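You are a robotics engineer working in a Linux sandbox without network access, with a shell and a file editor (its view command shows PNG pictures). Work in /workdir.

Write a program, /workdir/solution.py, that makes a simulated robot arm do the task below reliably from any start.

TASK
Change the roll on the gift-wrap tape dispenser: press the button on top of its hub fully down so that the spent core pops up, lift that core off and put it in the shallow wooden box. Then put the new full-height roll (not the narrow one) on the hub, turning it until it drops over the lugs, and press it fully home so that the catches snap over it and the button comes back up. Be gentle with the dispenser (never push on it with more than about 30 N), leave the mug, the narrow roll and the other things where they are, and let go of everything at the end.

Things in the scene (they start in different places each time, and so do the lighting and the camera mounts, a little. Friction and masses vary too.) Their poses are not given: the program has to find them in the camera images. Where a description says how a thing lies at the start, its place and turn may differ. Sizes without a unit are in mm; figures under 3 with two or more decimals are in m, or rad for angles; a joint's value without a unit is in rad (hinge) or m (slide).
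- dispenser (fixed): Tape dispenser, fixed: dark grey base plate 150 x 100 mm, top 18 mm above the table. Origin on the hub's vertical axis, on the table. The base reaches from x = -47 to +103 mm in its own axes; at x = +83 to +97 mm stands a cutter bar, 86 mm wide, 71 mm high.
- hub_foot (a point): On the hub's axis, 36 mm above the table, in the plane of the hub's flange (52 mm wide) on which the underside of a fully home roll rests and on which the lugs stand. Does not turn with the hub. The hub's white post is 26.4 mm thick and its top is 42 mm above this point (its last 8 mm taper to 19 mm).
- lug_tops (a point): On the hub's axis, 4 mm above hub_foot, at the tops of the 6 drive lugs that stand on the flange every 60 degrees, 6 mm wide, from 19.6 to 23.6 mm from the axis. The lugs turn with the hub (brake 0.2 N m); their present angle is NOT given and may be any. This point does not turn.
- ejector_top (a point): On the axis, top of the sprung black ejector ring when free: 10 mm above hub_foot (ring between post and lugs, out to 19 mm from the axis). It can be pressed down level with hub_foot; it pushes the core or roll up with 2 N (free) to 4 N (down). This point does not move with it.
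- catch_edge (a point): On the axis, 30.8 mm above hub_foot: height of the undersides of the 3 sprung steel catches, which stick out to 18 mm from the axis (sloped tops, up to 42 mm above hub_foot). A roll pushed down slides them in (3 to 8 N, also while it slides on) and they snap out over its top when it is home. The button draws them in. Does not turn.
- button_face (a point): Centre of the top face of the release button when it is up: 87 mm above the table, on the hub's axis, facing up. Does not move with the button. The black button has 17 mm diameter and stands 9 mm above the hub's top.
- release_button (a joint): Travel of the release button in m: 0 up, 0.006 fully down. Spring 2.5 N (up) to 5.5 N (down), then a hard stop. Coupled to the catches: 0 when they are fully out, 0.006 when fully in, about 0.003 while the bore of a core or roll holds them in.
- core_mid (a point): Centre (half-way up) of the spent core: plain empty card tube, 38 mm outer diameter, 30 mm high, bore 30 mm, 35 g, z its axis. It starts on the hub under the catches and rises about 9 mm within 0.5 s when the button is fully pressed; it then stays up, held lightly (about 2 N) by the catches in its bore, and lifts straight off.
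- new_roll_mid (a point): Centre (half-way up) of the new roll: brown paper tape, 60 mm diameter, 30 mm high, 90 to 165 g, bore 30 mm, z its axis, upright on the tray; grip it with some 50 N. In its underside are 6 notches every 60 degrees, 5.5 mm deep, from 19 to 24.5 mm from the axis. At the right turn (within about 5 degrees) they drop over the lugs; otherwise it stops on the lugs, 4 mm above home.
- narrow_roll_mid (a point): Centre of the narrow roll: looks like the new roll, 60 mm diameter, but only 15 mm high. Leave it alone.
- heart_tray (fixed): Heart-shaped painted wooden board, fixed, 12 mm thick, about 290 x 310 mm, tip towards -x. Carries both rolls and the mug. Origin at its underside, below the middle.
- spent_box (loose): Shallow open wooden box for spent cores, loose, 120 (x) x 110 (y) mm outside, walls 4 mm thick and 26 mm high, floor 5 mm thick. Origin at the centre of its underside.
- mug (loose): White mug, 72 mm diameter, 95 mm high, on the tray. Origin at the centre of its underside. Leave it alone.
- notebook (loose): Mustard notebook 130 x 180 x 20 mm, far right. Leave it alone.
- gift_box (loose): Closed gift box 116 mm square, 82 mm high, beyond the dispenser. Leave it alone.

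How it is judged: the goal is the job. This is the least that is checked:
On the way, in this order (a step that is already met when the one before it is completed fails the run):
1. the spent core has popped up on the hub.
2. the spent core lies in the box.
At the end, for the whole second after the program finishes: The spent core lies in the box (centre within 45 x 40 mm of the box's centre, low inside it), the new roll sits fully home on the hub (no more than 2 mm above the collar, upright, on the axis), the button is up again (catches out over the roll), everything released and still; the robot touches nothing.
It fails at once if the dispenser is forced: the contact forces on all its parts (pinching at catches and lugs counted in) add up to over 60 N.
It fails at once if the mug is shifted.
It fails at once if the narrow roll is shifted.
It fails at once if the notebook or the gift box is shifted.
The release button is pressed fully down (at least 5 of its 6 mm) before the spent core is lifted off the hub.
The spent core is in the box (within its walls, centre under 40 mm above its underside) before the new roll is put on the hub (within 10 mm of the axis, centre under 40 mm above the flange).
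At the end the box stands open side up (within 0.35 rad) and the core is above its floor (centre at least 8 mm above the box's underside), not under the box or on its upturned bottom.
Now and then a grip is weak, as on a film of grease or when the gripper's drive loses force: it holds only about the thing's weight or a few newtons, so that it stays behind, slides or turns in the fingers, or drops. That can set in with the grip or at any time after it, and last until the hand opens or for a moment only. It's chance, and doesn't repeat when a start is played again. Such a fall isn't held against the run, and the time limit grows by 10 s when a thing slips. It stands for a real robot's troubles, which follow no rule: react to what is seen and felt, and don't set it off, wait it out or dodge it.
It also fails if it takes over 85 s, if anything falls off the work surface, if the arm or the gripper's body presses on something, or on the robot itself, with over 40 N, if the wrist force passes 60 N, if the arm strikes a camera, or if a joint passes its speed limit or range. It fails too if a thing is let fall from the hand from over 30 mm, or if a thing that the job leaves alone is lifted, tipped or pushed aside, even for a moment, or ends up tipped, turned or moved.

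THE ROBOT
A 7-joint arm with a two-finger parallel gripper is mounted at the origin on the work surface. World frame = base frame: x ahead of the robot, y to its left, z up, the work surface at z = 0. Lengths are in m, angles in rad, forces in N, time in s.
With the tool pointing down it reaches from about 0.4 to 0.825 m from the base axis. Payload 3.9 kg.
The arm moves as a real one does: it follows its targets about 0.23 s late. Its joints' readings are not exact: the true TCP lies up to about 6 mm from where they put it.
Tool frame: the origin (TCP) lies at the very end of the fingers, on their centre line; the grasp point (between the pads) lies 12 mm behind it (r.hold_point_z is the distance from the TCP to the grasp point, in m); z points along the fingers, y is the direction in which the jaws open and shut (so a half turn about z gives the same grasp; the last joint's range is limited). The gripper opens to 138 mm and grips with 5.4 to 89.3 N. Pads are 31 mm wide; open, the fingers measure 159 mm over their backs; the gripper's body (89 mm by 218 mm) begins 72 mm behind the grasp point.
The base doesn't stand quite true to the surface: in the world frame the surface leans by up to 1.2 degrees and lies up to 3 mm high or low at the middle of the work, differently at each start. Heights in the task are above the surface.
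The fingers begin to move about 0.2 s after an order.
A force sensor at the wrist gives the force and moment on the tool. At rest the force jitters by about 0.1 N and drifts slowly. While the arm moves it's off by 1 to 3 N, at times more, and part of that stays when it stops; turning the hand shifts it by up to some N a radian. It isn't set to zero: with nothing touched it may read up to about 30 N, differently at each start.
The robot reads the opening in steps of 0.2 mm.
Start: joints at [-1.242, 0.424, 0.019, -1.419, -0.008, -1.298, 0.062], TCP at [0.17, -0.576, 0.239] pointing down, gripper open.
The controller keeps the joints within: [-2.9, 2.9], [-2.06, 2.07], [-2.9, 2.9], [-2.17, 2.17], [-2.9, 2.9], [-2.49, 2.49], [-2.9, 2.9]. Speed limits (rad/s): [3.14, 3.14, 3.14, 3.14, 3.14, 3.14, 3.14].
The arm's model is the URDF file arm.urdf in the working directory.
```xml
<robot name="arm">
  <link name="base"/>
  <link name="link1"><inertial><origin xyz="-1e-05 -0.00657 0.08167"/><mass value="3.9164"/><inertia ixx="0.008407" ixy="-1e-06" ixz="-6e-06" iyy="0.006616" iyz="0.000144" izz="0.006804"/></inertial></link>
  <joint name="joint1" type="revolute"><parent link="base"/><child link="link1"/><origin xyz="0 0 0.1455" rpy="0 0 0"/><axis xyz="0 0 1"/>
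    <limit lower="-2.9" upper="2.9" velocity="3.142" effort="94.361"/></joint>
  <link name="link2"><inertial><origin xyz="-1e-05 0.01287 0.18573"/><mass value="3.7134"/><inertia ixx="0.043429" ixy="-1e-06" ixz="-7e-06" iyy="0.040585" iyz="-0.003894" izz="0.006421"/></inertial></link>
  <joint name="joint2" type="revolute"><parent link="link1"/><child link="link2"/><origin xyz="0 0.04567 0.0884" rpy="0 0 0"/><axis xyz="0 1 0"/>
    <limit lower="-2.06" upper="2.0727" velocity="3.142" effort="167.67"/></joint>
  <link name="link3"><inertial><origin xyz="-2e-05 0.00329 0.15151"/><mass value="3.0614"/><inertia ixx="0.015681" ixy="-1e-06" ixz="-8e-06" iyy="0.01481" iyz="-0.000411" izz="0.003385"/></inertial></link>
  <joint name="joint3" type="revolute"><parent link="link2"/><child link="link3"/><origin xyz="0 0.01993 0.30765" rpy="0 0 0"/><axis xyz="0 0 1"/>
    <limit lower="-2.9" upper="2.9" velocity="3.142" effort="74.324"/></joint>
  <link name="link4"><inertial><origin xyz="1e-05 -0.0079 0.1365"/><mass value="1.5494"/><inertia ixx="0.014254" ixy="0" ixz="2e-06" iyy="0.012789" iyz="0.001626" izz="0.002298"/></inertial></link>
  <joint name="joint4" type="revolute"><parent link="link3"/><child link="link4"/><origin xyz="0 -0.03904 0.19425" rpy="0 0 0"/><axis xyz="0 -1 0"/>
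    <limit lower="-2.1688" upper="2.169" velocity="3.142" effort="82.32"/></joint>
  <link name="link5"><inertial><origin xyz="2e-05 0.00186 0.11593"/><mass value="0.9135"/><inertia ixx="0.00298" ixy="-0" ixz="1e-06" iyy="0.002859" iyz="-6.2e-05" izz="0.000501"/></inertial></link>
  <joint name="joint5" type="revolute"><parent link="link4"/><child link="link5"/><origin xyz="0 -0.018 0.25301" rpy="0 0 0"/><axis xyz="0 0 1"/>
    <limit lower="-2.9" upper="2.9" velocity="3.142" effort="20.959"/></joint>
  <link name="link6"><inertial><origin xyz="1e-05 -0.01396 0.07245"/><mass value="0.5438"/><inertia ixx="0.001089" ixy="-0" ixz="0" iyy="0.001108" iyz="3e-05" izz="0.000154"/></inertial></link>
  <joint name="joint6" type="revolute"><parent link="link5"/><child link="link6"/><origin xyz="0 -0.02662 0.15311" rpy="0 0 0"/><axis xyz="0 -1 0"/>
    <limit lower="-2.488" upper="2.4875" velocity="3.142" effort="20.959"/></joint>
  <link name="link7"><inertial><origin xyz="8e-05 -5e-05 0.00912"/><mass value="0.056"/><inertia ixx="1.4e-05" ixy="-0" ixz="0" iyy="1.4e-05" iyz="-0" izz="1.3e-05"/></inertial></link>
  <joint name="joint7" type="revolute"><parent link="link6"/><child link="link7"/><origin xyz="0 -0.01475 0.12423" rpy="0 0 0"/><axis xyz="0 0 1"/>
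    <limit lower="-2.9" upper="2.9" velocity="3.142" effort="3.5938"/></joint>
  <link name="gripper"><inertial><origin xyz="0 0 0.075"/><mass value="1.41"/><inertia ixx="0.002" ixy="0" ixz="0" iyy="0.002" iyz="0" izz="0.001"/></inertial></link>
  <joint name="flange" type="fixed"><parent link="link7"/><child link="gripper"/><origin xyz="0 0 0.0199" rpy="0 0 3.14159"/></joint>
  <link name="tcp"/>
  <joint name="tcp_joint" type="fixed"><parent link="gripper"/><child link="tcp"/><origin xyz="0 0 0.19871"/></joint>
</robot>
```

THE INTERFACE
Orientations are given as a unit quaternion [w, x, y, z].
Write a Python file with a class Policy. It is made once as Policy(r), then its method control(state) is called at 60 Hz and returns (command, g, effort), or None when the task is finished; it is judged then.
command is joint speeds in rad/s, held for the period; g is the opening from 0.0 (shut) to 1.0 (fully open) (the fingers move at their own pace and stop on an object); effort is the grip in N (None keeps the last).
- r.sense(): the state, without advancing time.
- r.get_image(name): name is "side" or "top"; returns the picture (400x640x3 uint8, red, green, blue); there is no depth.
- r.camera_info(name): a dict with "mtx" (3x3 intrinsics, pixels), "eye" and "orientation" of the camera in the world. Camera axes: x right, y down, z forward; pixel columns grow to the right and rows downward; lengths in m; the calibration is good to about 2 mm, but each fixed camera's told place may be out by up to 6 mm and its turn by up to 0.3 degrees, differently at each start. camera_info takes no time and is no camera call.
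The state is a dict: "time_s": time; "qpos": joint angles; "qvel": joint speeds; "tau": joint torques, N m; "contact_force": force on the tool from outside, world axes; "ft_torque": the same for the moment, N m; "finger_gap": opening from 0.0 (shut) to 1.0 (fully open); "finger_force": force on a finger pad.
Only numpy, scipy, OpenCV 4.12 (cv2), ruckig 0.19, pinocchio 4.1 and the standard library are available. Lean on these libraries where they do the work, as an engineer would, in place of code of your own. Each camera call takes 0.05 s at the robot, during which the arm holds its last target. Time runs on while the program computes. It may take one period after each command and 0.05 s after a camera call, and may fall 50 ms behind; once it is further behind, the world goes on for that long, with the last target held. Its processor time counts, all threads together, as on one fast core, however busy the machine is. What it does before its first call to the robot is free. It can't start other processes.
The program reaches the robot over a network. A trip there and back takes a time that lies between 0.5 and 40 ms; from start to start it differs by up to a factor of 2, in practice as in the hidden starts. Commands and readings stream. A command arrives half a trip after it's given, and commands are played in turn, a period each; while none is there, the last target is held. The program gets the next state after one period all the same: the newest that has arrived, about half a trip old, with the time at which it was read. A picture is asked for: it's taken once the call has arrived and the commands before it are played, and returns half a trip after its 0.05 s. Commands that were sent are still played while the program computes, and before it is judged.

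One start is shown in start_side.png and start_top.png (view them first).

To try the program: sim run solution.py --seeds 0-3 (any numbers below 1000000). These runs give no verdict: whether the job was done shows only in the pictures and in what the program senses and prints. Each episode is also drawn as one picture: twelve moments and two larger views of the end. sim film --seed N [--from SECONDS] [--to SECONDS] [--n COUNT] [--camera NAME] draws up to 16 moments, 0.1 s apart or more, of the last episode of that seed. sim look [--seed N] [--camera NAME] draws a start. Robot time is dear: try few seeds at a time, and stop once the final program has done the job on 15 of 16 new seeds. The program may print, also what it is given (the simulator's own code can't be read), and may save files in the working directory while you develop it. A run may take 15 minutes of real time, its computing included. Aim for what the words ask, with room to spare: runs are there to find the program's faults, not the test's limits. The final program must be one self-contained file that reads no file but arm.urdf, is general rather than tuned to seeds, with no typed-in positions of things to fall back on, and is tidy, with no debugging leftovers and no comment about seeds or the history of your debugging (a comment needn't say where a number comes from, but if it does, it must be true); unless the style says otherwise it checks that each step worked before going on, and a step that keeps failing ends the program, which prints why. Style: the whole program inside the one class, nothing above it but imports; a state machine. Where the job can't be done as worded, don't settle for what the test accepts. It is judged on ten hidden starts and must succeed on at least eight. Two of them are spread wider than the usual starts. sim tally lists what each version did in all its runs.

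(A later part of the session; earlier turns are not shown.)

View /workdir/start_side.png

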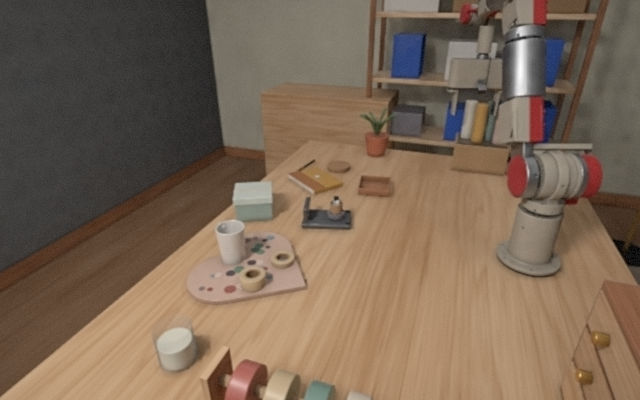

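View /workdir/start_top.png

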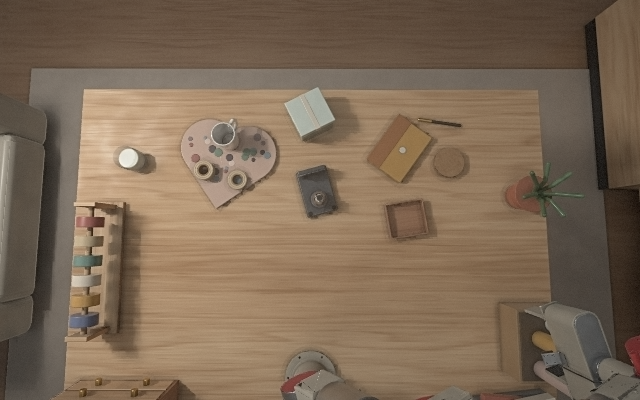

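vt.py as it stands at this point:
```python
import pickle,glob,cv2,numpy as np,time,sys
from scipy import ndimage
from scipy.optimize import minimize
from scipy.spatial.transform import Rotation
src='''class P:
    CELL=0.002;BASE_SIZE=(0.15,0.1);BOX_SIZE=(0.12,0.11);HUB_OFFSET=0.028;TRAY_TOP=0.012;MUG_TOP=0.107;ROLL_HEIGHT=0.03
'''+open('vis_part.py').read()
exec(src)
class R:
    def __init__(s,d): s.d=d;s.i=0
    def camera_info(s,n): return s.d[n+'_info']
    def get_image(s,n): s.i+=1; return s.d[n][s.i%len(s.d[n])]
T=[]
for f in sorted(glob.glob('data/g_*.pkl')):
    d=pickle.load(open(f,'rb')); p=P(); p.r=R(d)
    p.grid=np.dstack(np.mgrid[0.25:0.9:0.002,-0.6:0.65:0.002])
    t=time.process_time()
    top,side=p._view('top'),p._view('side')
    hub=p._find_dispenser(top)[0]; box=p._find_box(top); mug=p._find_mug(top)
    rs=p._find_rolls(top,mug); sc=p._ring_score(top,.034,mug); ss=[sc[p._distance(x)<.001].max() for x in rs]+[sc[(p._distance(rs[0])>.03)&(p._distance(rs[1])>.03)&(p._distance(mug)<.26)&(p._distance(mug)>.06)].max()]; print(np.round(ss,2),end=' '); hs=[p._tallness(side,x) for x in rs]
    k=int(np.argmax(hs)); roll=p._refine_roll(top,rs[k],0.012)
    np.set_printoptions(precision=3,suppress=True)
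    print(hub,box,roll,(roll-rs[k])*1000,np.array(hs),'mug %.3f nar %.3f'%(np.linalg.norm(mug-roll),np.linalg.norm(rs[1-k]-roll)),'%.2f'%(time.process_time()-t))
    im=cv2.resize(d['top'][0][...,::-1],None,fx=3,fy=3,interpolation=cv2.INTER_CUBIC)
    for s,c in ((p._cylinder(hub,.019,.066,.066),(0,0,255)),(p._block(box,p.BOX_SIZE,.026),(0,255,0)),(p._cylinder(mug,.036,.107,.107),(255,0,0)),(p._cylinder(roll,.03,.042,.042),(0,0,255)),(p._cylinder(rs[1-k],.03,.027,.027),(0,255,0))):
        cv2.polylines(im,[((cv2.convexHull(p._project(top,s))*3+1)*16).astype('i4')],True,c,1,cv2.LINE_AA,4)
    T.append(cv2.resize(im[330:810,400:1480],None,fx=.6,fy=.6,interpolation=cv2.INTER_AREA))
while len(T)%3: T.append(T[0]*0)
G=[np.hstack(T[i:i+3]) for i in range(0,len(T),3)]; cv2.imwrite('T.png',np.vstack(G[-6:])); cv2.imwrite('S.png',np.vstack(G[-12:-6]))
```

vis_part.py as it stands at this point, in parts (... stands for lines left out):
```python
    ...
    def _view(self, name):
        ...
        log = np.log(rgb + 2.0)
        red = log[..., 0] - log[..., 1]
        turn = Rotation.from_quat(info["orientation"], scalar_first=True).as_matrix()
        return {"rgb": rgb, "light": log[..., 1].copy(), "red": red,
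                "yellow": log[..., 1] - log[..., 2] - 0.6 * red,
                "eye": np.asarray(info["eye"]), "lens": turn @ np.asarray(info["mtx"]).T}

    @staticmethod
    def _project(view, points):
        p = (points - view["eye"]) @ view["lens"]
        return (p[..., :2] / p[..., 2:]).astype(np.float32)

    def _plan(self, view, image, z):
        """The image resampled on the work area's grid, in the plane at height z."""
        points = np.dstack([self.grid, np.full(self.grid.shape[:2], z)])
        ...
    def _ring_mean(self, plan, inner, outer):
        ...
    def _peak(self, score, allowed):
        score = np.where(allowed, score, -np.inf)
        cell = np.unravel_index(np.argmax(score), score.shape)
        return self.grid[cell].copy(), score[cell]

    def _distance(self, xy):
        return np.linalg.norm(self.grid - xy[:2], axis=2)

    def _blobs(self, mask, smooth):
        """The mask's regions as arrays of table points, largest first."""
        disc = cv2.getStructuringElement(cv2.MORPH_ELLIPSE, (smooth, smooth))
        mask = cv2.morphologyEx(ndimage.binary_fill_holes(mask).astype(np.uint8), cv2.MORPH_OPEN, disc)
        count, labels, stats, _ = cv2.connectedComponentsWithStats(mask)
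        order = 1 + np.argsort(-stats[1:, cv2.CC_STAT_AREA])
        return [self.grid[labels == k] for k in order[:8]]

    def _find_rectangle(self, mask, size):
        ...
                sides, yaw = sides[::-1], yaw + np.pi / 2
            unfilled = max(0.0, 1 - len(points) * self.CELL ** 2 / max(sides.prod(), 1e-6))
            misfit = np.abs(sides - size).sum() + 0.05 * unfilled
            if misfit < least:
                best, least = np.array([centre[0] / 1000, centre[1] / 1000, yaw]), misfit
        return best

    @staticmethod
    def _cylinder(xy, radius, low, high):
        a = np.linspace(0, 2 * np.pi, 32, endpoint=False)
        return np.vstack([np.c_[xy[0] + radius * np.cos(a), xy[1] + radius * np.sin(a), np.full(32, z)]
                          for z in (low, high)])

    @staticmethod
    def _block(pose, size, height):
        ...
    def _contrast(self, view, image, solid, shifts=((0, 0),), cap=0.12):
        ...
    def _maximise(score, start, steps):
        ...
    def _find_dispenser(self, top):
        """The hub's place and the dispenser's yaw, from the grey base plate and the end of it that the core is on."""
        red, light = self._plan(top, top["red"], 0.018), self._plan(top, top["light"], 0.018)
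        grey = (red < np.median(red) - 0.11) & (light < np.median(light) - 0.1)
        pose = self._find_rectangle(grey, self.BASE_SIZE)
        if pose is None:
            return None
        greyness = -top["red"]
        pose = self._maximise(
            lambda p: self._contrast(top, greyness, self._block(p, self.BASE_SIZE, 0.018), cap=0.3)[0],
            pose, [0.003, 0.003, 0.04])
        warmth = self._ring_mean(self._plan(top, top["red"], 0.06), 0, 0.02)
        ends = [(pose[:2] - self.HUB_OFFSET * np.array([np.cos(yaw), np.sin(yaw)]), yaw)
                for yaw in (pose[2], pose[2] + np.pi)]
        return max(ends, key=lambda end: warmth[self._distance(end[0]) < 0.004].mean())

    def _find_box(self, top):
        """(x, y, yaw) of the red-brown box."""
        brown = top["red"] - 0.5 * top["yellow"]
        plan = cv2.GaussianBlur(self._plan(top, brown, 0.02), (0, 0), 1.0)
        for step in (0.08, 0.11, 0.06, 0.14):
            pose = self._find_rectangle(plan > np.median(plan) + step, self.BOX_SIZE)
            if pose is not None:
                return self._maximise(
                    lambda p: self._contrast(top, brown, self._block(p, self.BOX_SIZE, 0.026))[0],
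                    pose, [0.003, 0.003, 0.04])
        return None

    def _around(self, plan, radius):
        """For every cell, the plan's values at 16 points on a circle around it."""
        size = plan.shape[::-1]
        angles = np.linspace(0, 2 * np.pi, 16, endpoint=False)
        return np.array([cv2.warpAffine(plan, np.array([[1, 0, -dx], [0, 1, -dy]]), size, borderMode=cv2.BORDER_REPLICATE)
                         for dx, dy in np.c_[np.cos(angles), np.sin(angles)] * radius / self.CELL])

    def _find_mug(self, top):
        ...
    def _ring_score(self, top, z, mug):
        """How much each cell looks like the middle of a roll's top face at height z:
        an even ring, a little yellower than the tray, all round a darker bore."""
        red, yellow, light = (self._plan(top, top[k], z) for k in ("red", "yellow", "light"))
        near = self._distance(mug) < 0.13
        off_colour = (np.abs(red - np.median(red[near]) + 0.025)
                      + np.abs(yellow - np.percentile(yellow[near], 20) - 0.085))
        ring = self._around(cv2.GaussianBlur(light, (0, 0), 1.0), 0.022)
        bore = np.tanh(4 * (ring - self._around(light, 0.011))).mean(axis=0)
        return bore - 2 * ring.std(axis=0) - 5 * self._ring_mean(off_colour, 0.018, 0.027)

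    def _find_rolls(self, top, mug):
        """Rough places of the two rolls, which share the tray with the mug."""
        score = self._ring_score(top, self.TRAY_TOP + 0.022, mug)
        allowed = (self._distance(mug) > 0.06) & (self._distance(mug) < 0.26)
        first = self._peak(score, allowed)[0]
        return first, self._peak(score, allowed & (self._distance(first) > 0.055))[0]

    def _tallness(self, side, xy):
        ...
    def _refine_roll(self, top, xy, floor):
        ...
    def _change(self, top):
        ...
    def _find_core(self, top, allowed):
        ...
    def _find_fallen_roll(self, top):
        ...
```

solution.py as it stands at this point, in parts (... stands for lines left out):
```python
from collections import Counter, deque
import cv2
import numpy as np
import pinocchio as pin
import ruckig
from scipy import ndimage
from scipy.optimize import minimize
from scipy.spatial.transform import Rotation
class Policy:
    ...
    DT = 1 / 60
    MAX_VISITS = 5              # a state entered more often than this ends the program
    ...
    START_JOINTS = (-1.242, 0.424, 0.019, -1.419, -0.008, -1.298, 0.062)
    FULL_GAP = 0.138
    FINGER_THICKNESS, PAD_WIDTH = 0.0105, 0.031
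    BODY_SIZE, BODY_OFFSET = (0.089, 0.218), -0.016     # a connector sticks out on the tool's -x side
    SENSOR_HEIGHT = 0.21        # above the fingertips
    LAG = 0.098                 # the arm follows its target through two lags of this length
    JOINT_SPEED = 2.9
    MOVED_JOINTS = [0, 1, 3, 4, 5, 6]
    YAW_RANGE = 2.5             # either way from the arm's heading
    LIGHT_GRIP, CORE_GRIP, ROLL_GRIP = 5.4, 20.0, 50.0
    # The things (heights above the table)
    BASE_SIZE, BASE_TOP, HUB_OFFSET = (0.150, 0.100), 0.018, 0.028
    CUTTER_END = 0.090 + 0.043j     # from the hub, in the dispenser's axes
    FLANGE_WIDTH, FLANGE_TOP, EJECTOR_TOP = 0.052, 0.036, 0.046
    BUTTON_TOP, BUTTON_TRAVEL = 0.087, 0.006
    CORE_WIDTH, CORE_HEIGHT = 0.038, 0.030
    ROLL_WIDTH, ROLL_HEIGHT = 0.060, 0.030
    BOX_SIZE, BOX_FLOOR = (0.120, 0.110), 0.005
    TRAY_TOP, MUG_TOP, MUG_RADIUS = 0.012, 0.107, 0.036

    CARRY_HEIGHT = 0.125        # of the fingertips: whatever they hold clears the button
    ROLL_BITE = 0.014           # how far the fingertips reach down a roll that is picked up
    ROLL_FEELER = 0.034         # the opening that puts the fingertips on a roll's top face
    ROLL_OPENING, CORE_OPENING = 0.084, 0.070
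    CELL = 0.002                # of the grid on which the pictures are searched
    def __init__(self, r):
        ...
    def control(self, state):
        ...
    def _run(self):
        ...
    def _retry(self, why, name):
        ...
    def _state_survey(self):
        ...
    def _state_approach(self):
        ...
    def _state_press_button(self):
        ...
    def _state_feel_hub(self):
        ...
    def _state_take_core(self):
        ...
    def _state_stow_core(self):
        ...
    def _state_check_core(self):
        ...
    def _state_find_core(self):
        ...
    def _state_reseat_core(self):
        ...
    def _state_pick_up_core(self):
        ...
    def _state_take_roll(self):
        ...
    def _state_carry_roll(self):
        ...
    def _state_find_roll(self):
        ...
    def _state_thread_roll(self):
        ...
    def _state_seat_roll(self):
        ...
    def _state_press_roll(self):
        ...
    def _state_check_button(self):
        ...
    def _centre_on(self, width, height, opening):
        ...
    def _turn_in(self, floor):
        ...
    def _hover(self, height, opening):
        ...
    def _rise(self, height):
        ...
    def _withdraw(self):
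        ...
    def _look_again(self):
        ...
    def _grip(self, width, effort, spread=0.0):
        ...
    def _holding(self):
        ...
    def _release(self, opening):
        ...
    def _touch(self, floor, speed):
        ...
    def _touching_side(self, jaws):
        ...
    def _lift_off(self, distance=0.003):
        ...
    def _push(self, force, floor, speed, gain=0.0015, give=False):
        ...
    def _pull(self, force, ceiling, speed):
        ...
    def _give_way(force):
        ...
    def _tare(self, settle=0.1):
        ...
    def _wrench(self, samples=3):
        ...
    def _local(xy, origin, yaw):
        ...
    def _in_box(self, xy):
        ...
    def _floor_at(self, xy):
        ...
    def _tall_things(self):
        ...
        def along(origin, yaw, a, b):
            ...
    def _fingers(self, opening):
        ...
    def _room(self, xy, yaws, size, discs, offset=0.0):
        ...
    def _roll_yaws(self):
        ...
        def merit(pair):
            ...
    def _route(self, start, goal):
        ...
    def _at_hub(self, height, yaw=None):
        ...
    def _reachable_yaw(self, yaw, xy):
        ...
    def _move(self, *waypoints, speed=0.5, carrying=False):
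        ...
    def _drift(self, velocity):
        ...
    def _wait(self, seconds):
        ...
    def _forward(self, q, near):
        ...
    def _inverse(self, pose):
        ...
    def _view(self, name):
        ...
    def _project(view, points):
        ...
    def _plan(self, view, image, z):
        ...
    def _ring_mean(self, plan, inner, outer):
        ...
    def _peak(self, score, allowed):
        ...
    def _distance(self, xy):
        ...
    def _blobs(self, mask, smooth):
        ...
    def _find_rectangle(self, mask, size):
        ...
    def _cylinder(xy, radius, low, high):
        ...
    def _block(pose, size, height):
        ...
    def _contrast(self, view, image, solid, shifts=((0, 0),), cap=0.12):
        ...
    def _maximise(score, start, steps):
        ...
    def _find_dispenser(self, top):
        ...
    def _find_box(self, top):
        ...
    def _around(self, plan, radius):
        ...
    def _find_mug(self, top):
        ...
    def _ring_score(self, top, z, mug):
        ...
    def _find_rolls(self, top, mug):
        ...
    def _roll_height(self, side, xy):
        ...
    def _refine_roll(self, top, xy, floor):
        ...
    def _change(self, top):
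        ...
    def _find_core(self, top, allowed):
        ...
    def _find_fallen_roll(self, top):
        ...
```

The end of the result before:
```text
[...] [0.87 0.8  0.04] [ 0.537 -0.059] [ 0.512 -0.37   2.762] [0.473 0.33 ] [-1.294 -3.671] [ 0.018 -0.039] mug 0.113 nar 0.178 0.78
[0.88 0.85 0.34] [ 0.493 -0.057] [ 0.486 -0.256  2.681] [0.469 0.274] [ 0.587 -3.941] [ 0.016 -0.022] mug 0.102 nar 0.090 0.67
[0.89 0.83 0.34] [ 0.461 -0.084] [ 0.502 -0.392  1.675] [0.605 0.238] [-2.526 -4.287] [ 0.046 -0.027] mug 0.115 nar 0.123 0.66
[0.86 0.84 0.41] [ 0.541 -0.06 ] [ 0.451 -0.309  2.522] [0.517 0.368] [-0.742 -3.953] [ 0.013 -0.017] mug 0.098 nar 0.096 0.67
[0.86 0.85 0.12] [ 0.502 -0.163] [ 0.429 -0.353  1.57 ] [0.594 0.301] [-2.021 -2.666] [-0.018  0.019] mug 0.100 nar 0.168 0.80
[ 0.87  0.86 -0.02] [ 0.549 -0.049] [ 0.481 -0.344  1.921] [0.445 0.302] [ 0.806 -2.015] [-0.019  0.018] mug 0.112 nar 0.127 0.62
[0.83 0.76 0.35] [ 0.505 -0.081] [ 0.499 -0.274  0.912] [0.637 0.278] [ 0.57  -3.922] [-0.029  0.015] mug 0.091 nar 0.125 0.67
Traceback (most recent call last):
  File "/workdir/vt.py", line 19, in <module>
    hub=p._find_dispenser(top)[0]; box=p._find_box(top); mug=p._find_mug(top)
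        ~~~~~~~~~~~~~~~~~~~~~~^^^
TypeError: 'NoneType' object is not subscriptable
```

```bash
cd /workdir; cat > p7.py <<'E'
exec(open('vt.py').read().split('T=[]')[0])
d=pickle.load(open(sorted(glob.glob('data/g_*.pkl'))[32],'rb')); p=P(); p.r=R(d); p.grid=np.dstack(np.mgrid[0.25:0.9:0.002,-0.6:0.65:0.002])
top=p._view('top'); red,light=p._plan(top,top['red'],.018),p._plan(top,top['light'],.018)
g=lambda x:np.repeat(x[...,None],3,2)
grey = (red < np.median(red) - 0.11) & (light < np.median(light) - 0.1)
cv2.imwrite('Z.png',np.vstack([np.hstack([p._plan(top,top['rgb'],.018)[...,::-1],g(grey*255.)]),np.hstack([g(128+500*(red-np.median(red))),g(128+200*(light-np.median(light)))])])[::-1,::-1].clip(0,255).astype('u1'))
E
python3 p7.py
```

View /workdir/Z.png

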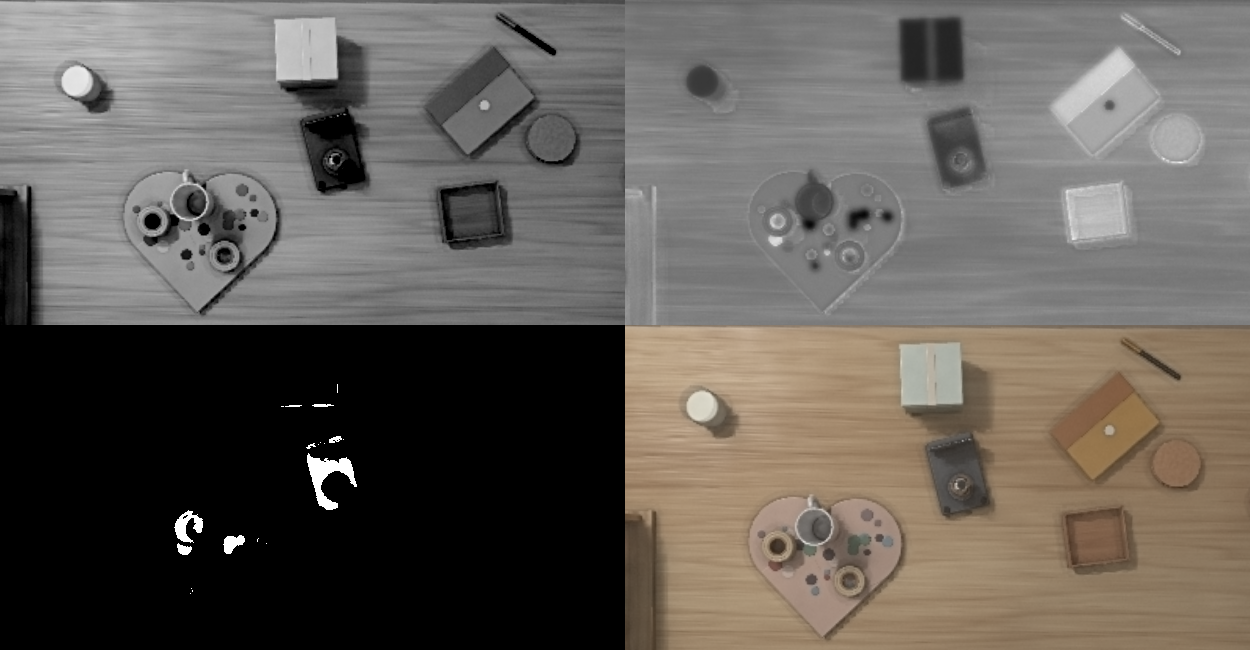

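```bash
cd /workdir; python3 - <<'E'
s=open('vis_part.py').read()
def rep(a,b,new):
    global s
    i=s.index(a); j=s.index(b,i); s=s[:i]+new+s[j:]
def sub(a,b):
    global s
    assert a in s,a
    s=s.replace(a,b)
rep('    def _blobs','    @staticmethod\n    def _cylinder','''    def _find_rectangle(self, plan, levels, size):
        """(x, y, yaw) of the region above any of the levels that is most like a rectangle of this size, or None."""
        best, least = None, 0.04
        disc = cv2.getStructuringElement(cv2.MORPH_ELLIPSE, (7, 7))
        for level in levels:
            mask = cv2.morphologyEx(ndimage.binary_fill_holes(plan > level).astype(np.uint8), cv2.MORPH_OPEN, disc)
            for outline in cv2.findContours(mask, cv2.RETR_EXTERNAL, cv2.CHAIN_APPROX_SIMPLE)[0]:
                points = (self.grid[outline[:, 0, 1], outline[:, 0, 0]] * 1000).astype(np.float32)
                centre, sides, degrees = cv2.minAreaRect(points)
                unfilled = 1 - cv2.contourArea(points) / max(np.prod(sides), 1)
                misfit = np.abs(np.sort(sides)[::-1] / 1000 - size).sum() + 0.05 * unfilled
                if misfit < least:
                    yaw = np.radians(degrees + 90 * (sides[0] < sides[1]))
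                    best, least = np.array([centre[0] / 1000, centre[1] / 1000, yaw]), misfit
        print('%.3f'%least,end=' ')
        return best

''')
rep('        red, light = self._plan(top, top["red"], 0.018)','        pose = self._maximise(','''        greyness = -top["red"] - top["yellow"] - 0.1 * top["light"]
        grey, light = (self._plan(top, image, self.BASE_TOP) for image in (greyness, top["light"]))
        plan = (cv2.GaussianBlur(grey, (0, 0), 1.0) - np.median(grey)) * (light < np.median(light) - 0.1)
        pose = self._find_rectangle(plan, (0.08, 0.12, 0.17, 0.23, 0.3), self.BASE_SIZE)
        if pose is None:
            return None
''')
sub("self.BASE_SIZE, 0.018)","self.BASE_SIZE, self.BASE_TOP)")
rep('        for step in (0.08','    def _around','''        pose = self._find_rectangle(plan - np.median(plan), (0.04, 0.06, 0.08, 0.11, 0.15), self.BOX_SIZE)
        if pose is None:
            return None
        return self._maximise(lambda p: self._contrast(top, brown, self._block(p, self.BOX_SIZE, self.BOX_TOP))[0],
                              pose, [0.003, 0.003, 0.04])

''')
rep('        off_colour = (','    def _find_rolls','''        tan = np.minimum(yellow - np.percentile(yellow[near], 20), 0.08) - np.abs(red - np.median(red[near]) + 0.025) / 2
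        ring = self._around(cv2.GaussianBlur(light, (0, 0), 1.0), 0.022)
        bore = np.tanh(4 * (ring - self._around(light, 0.011))).mean(axis=0)
        return bore - ring.std(axis=0) + 10 * (self._ring_mean(tan, 0.018, 0.027) - 0.08)

''')
open('vis_part.py','w').write(s)
s=open('main_part.py').read()
sub("BOX_SIZE, BOX_FLOOR = (0.120, 0.110), 0.005","BOX_SIZE, BOX_TOP, BOX_FLOOR = (0.120, 0.110), 0.026, 0.005")
open('main_part.py','w').write(s)
E
sed -i 's/CELL=0.002;/CELL=0.002;BASE_TOP=.018;BOX_TOP=.026;/' vt.py; OMP_NUM_THREADS=1 python3 vt.py
```

View /workdir/T.png

View /workdir/S.png

```text
0.003 0.011 [0.91 0.9  0.1 ] [0.495 0.037] [ 0.493 -0.38   2.099] [0.604 0.27 ] [-0.431 -3.843] [ 0.017 -0.018] mug 0.114 nar 0.114 0.76
0.007 0.006 [0.91 0.83 0.23] [0.447 0.088] [ 0.487 -0.239  0.815] [0.633 0.228] [-2.661 -1.994] [ 0.016 -0.033] mug 0.114 nar 0.134 0.75
0.008 0.016 [0.9  0.88 0.08] [ 0.539 -0.095] [ 0.448 -0.406  2.97 ] [0.591 0.169] [-1.428 -3.489] [ 0.014 -0.029] mug 0.113 nar 0.147 0.67
0.006 0.006 [0.92 0.9  0.17] [ 0.551 -0.081] [ 0.568 -0.411  1.861] [0.557 0.319] [-0.586 -3.194] [ 0.017 -0.018] mug 0.100 nar 0.139 0.68
0.008 0.013 [0.94 0.89 0.27] [0.492 0.055] [ 0.503 -0.382  0.233] [0.505 0.475] [-1.262 -4.954] [ 0.028 -0.019] mug 0.112 nar 0.154 0.68
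0.005 0.009 [0.89 0.89 0.06] [ 0.51  -0.117] [ 0.436 -0.354  2.79 ] [0.618 0.086] [-1.959 -2.164] [-0.024  0.013] mug 0.115 nar 0.129 0.72
0.004 0.006 [0.91 0.89 0.12] [0.549 0.048] [ 0.495 -0.294  1.005] [0.611 0.277] [-0.567 -3.479] [ 0.018 -0.019] mug 0.103 nar 0.105 0.73
0.009 0.011 [0.92 0.91 0.17] [0.587 0.043] [ 0.409 -0.264  0.983] [0.369 0.319] [ 3.053 -2.602] [ 0.013 -0.015] mug 0.137 nar 0.118 0.73
0.007 0.006 [0.88 0.88 0.06] [ 0.455 -0.003] [ 0.395 -0.336  1.732] [0.507 0.217] [ 2.577 -2.656] [ 0.012 -0.024] mug 0.089 nar 0.104 0.64
0.012 0.011 [0.9  0.89 0.11] [ 0.66  -0.068] [ 0.409 -0.291  1.398] [0.509 0.097] [-2.596 -3.095] [-0.047  0.014] mug 0.099 nar 0.149 0.72
0.006 0.013 [0.9  0.87 0.11] [ 0.537 -0.078] [ 0.42  -0.293  0.636] [0.451 0.377] [-1.149 -3.292] [ 0.011 -0.013] mug 0.093 nar 0.105 0.70
0.007 0.007 [0.91 0.89 0.17] [0.453 0.059] [ 0.434 -0.435  1.047] [0.568 0.261] [-1.542 -3.443] [ 0.012 -0.015] mug 0.102 nar 0.088 0.89
0.009 0.007 [0.9  0.83 0.12] [0.457 0.014] [ 0.628 -0.24   2.818] [0.654 0.231] [-2.291 -2.801] [ 0.018 -0.022] mug 0.114 nar 0.119 0.78
0.006 0.014 [0.89 0.72 0.21] [0.552 0.099] [ 0.533 -0.247  0.265] [0.579 0.422] [-2.737 -2.349] [ 0.018 -0.025] mug 0.092 nar 0.101 0.67
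0.005 0.012 [0.85 0.85 0.23] [ 0.572 -0.1  ] [ 0.462 -0.28   3.022] [0.605 0.157] [-1.229 -4.927] [-0.036  0.017] mug 0.101 nar 0.167 0.72
0.007 0.010 [0.86 0.83 0.34] [0.419 0.021] [ 0.379 -0.249  2.489] [0.518 0.282] [-0.269 -3.573] [ 0.02  -0.025] mug 0.110 nar 0.113 0.76
0.007 0.007 [0.89 0.85 0.24] [0.495 0.069] [ 0.496 -0.21   0.198] [0.665 0.183] [-1.359 -2.737] [ 0.011 -0.028] mug 0.100 nar 0.190 0.66
0.009 0.009 [0.92 0.73 0.1 ] [ 0.404 -0.129] [ 0.377 -0.426  1.346] [0.635 0.201] [-1.304 -5.355] [-0.03  0.01] mug 0.105 nar 0.172 0.72
0.008 0.011 [0.93 0.89 0.12] [ 0.574 -0.066] [ 0.522 -0.393  0.217] [0.625 0.219] [-0.925 -3.419] [ 0.015 -0.035] mug 0.123 nar 0.104 0.66
0.006 0.012 [0.87 0.87 0.19] [ 0.451 -0.148] [ 0.567 -0.408  1.09 ] [0.616 0.136] [ 0.129 -3.599] [ 0.014 -0.032] mug 0.091 nar 0.098 0.67
0.009 0.020 [0.93 0.88 0.19] [ 0.602 -0.008] [ 0.435 -0.32   1.277] [0.444 0.352] [-1.619 -2.44 ] [ 0.014 -0.027] mug 0.096 nar 0.095 0.69
0.004 0.008 [0.93 0.88 0.32] [ 0.522 -0.061] [ 0.487 -0.327  0.917] [0.535 0.407] [-0.835 -2.773] [ 0.017 -0.017] mug 0.100 nar 0.139 0.73
0.005 0.010 [0.91 0.88 0.2 ] [ 0.487 -0.073] [ 0.493 -0.284  0.269] [0.626 0.232] [-0.162 -4.048] [ 0.013 -0.017] mug 0.099 nar 0.139 0.70
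0.007 0.006 [0.85 0.85 0.1 ] [ 0.472 -0.057] [ 0.47  -0.356  0.815] [0.532 0.101] [ 0.107 -2.799] [-0.039  0.014] mug 0.107 nar 0.166 0.74
0.008 0.006 [0.94 0.87 0.3 ] [ 0.562 -0.123] [ 0.594 -0.396  2.668] [0.493 0.216] [-0.963 -3.653] [ 0.015 -0.024] mug 0.109 nar 0.110 0.73
0.004 0.007 [0.92 0.85 0.27] [ 0.536 -0.059] [ 0.512 -0.37   2.757] [0.473 0.33 ] [-1.294 -3.671] [ 0.018 -0.037] mug 0.113 nar 0.178 0.75
0.007 0.015 [0.92 0.89 0.19] [ 0.493 -0.06 ] [ 0.491 -0.246  2.68 ] [0.469 0.274] [ 0.587 -3.941] [ 0.016 -0.022] mug 0.102 nar 0.090 0.80
0.006 0.020 [0.94 0.87 0.26] [ 0.459 -0.088] [ 0.502 -0.392  1.675] [0.605 0.238] [-2.526 -4.287] [ 0.046 -0.027] mug 0.115 nar 0.123 0.73
0.009 0.016 [0.91 0.89 0.12] [ 0.543 -0.065] [ 0.451 -0.309  2.522] [0.517 0.368] [-0.742 -3.953] [ 0.013 -0.016] mug 0.098 nar 0.098 0.82
0.007 0.014 [0.9  0.89 0.18] [ 0.502 -0.164] [ 0.429 -0.353  1.57 ] [0.594 0.301] [-2.021 -2.666] [-0.018  0.019] mug 0.100 nar 0.168 0.71
0.008 0.011 [0.9  0.9  0.17] [ 0.543 -0.05 ] [ 0.481 -0.344  1.921] [0.445 0.302] [ 0.806 -2.015] [-0.019  0.018] mug 0.112 nar 0.127 0.83
0.006 0.008 [0.87 0.85 0.31] [ 0.505 -0.085] [ 0.499 -0.274  0.912] [0.637 0.278] [ 0.57  -3.922] [ 0.015 -0.029] mug 0.091 nar 0.125 0.76
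0.009 0.010 [0.91 0.85 0.24] [ 0.576 -0.022] [ 0.471 -0.289  1.696] [0.455 0.336] [-0.672 -1.809] [ 0.031 -0.022] mug 0.094 nar 0.154 0.74
0.009 0.009 [0.87 0.72 0.18] [0.614 0.015] [ 0.414 -0.364  0.598] [0.518 0.151] [-2.102 -5.11 ] [-0.022 -0.001] mug 0.102 nar 0.190 0.71
0.008 0.012 [0.92 0.89 0.27] [ 0.558 -0.036] [ 0.399 -0.391  1.693] [0.5   0.242] [-0.075 -4.174] [ 0.017 -0.016] mug 0.123 nar 0.110 0.71
0.008 0.013 [0.93 0.82 0.25] [0.459 0.055] [ 0.5   -0.384  0.104] [0.428 0.333] [ 1.732 -4.659] [ 0.018 -0.03 ] mug 0.123 nar 0.101 0.73
0.008 0.011 [0.92 0.89 0.23] [0.63  0.002] [ 0.405 -0.351  2.524] [0.428 0.283] [ 1.699 -3.126] [ 0.015 -0.018] mug 0.128 nar 0.090 0.76
0.006 0.008 [0.92 0.88 0.28] [ 0.561 -0.008] [ 0.431 -0.202  1.091] [0.443 0.314] [-0.937 -4.135] [ 0.018 -0.032] mug 0.121 nar 0.096 0.79
0.005 0.016 [ 0.88  0.76 -0.02] [ 0.467 -0.083] [ 0.569 -0.409  1.635] [0.519 0.114] [-0.929 -2.486] [ 0.017 -0.024] mug 0.101 nar 0.116 0.80
0.006 0.011 [0.88 0.71 0.12] [ 0.531 -0.026] [ 0.509 -0.401  0.606] [0.642 0.289] [-1.992 -3.176] [-0.033  0.034] mug 0.098 nar 0.108 0.80
0.007 0.008 [0.94 0.87 0.27] [0.47  0.016] [ 0.389 -0.33   2.33 ] [0.572 0.345] [-0.197 -5.12 ] [ 0.016 -0.029] mug 0.129 nar 0.093 0.73
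0.009 0.011 [0.88 0.87 0.31] [ 0.516 -0.087] [ 0.456 -0.403  2.04 ] [0.559 0.343] [-1.01  -2.738] [ 0.015 -0.021] mug 0.094 nar 0.114 0.75
0.005 0.013 [0.9  0.84 0.25] [ 0.481 -0.038] [ 0.533 -0.345  2.987] [0.441 0.21 ] [ 2.695 -3.809] [ 0.016 -0.034] mug 0.103 nar 0.162 0.75
0.009 0.010 [0.92 0.86 0.32] [ 0.486 -0.115] [ 0.382 -0.315  1.602] [0.563 0.367] [-0.894 -3.009] [ 0.022 -0.023] mug 0.104 nar 0.147 0.77
0.006 0.008 [0.9  0.88 0.17] [0.563 0.015] [ 0.541 -0.4    0.857] [0.572 0.249] [-0.158 -3.293] [ 0.014 -0.026] mug 0.104 nar 0.106 0.75
0.006 0.010 [0.91 0.87 0.31] [ 0.514 -0.047] [ 0.442 -0.23   1.165] [0.591 0.261] [ 1.268 -2.575] [ 0.014 -0.023] mug 0.100 nar 0.129 0.71
0.005 0.016 [0.94 0.91 0.28] [ 0.427 -0.118] [ 0.365 -0.411  2.433] [0.493 0.234] [-1.153 -3.865] [ 0.014 -0.015] mug 0.105 nar 0.136 0.74
0.005 0.012 [0.9  0.9  0.17] [ 0.524 -0.086] [ 0.365 -0.292  0.309] [0.543 0.255] [-1.191 -2.765] [ 0.017 -0.026] mug 0.114 nar 0.110 0.81
```

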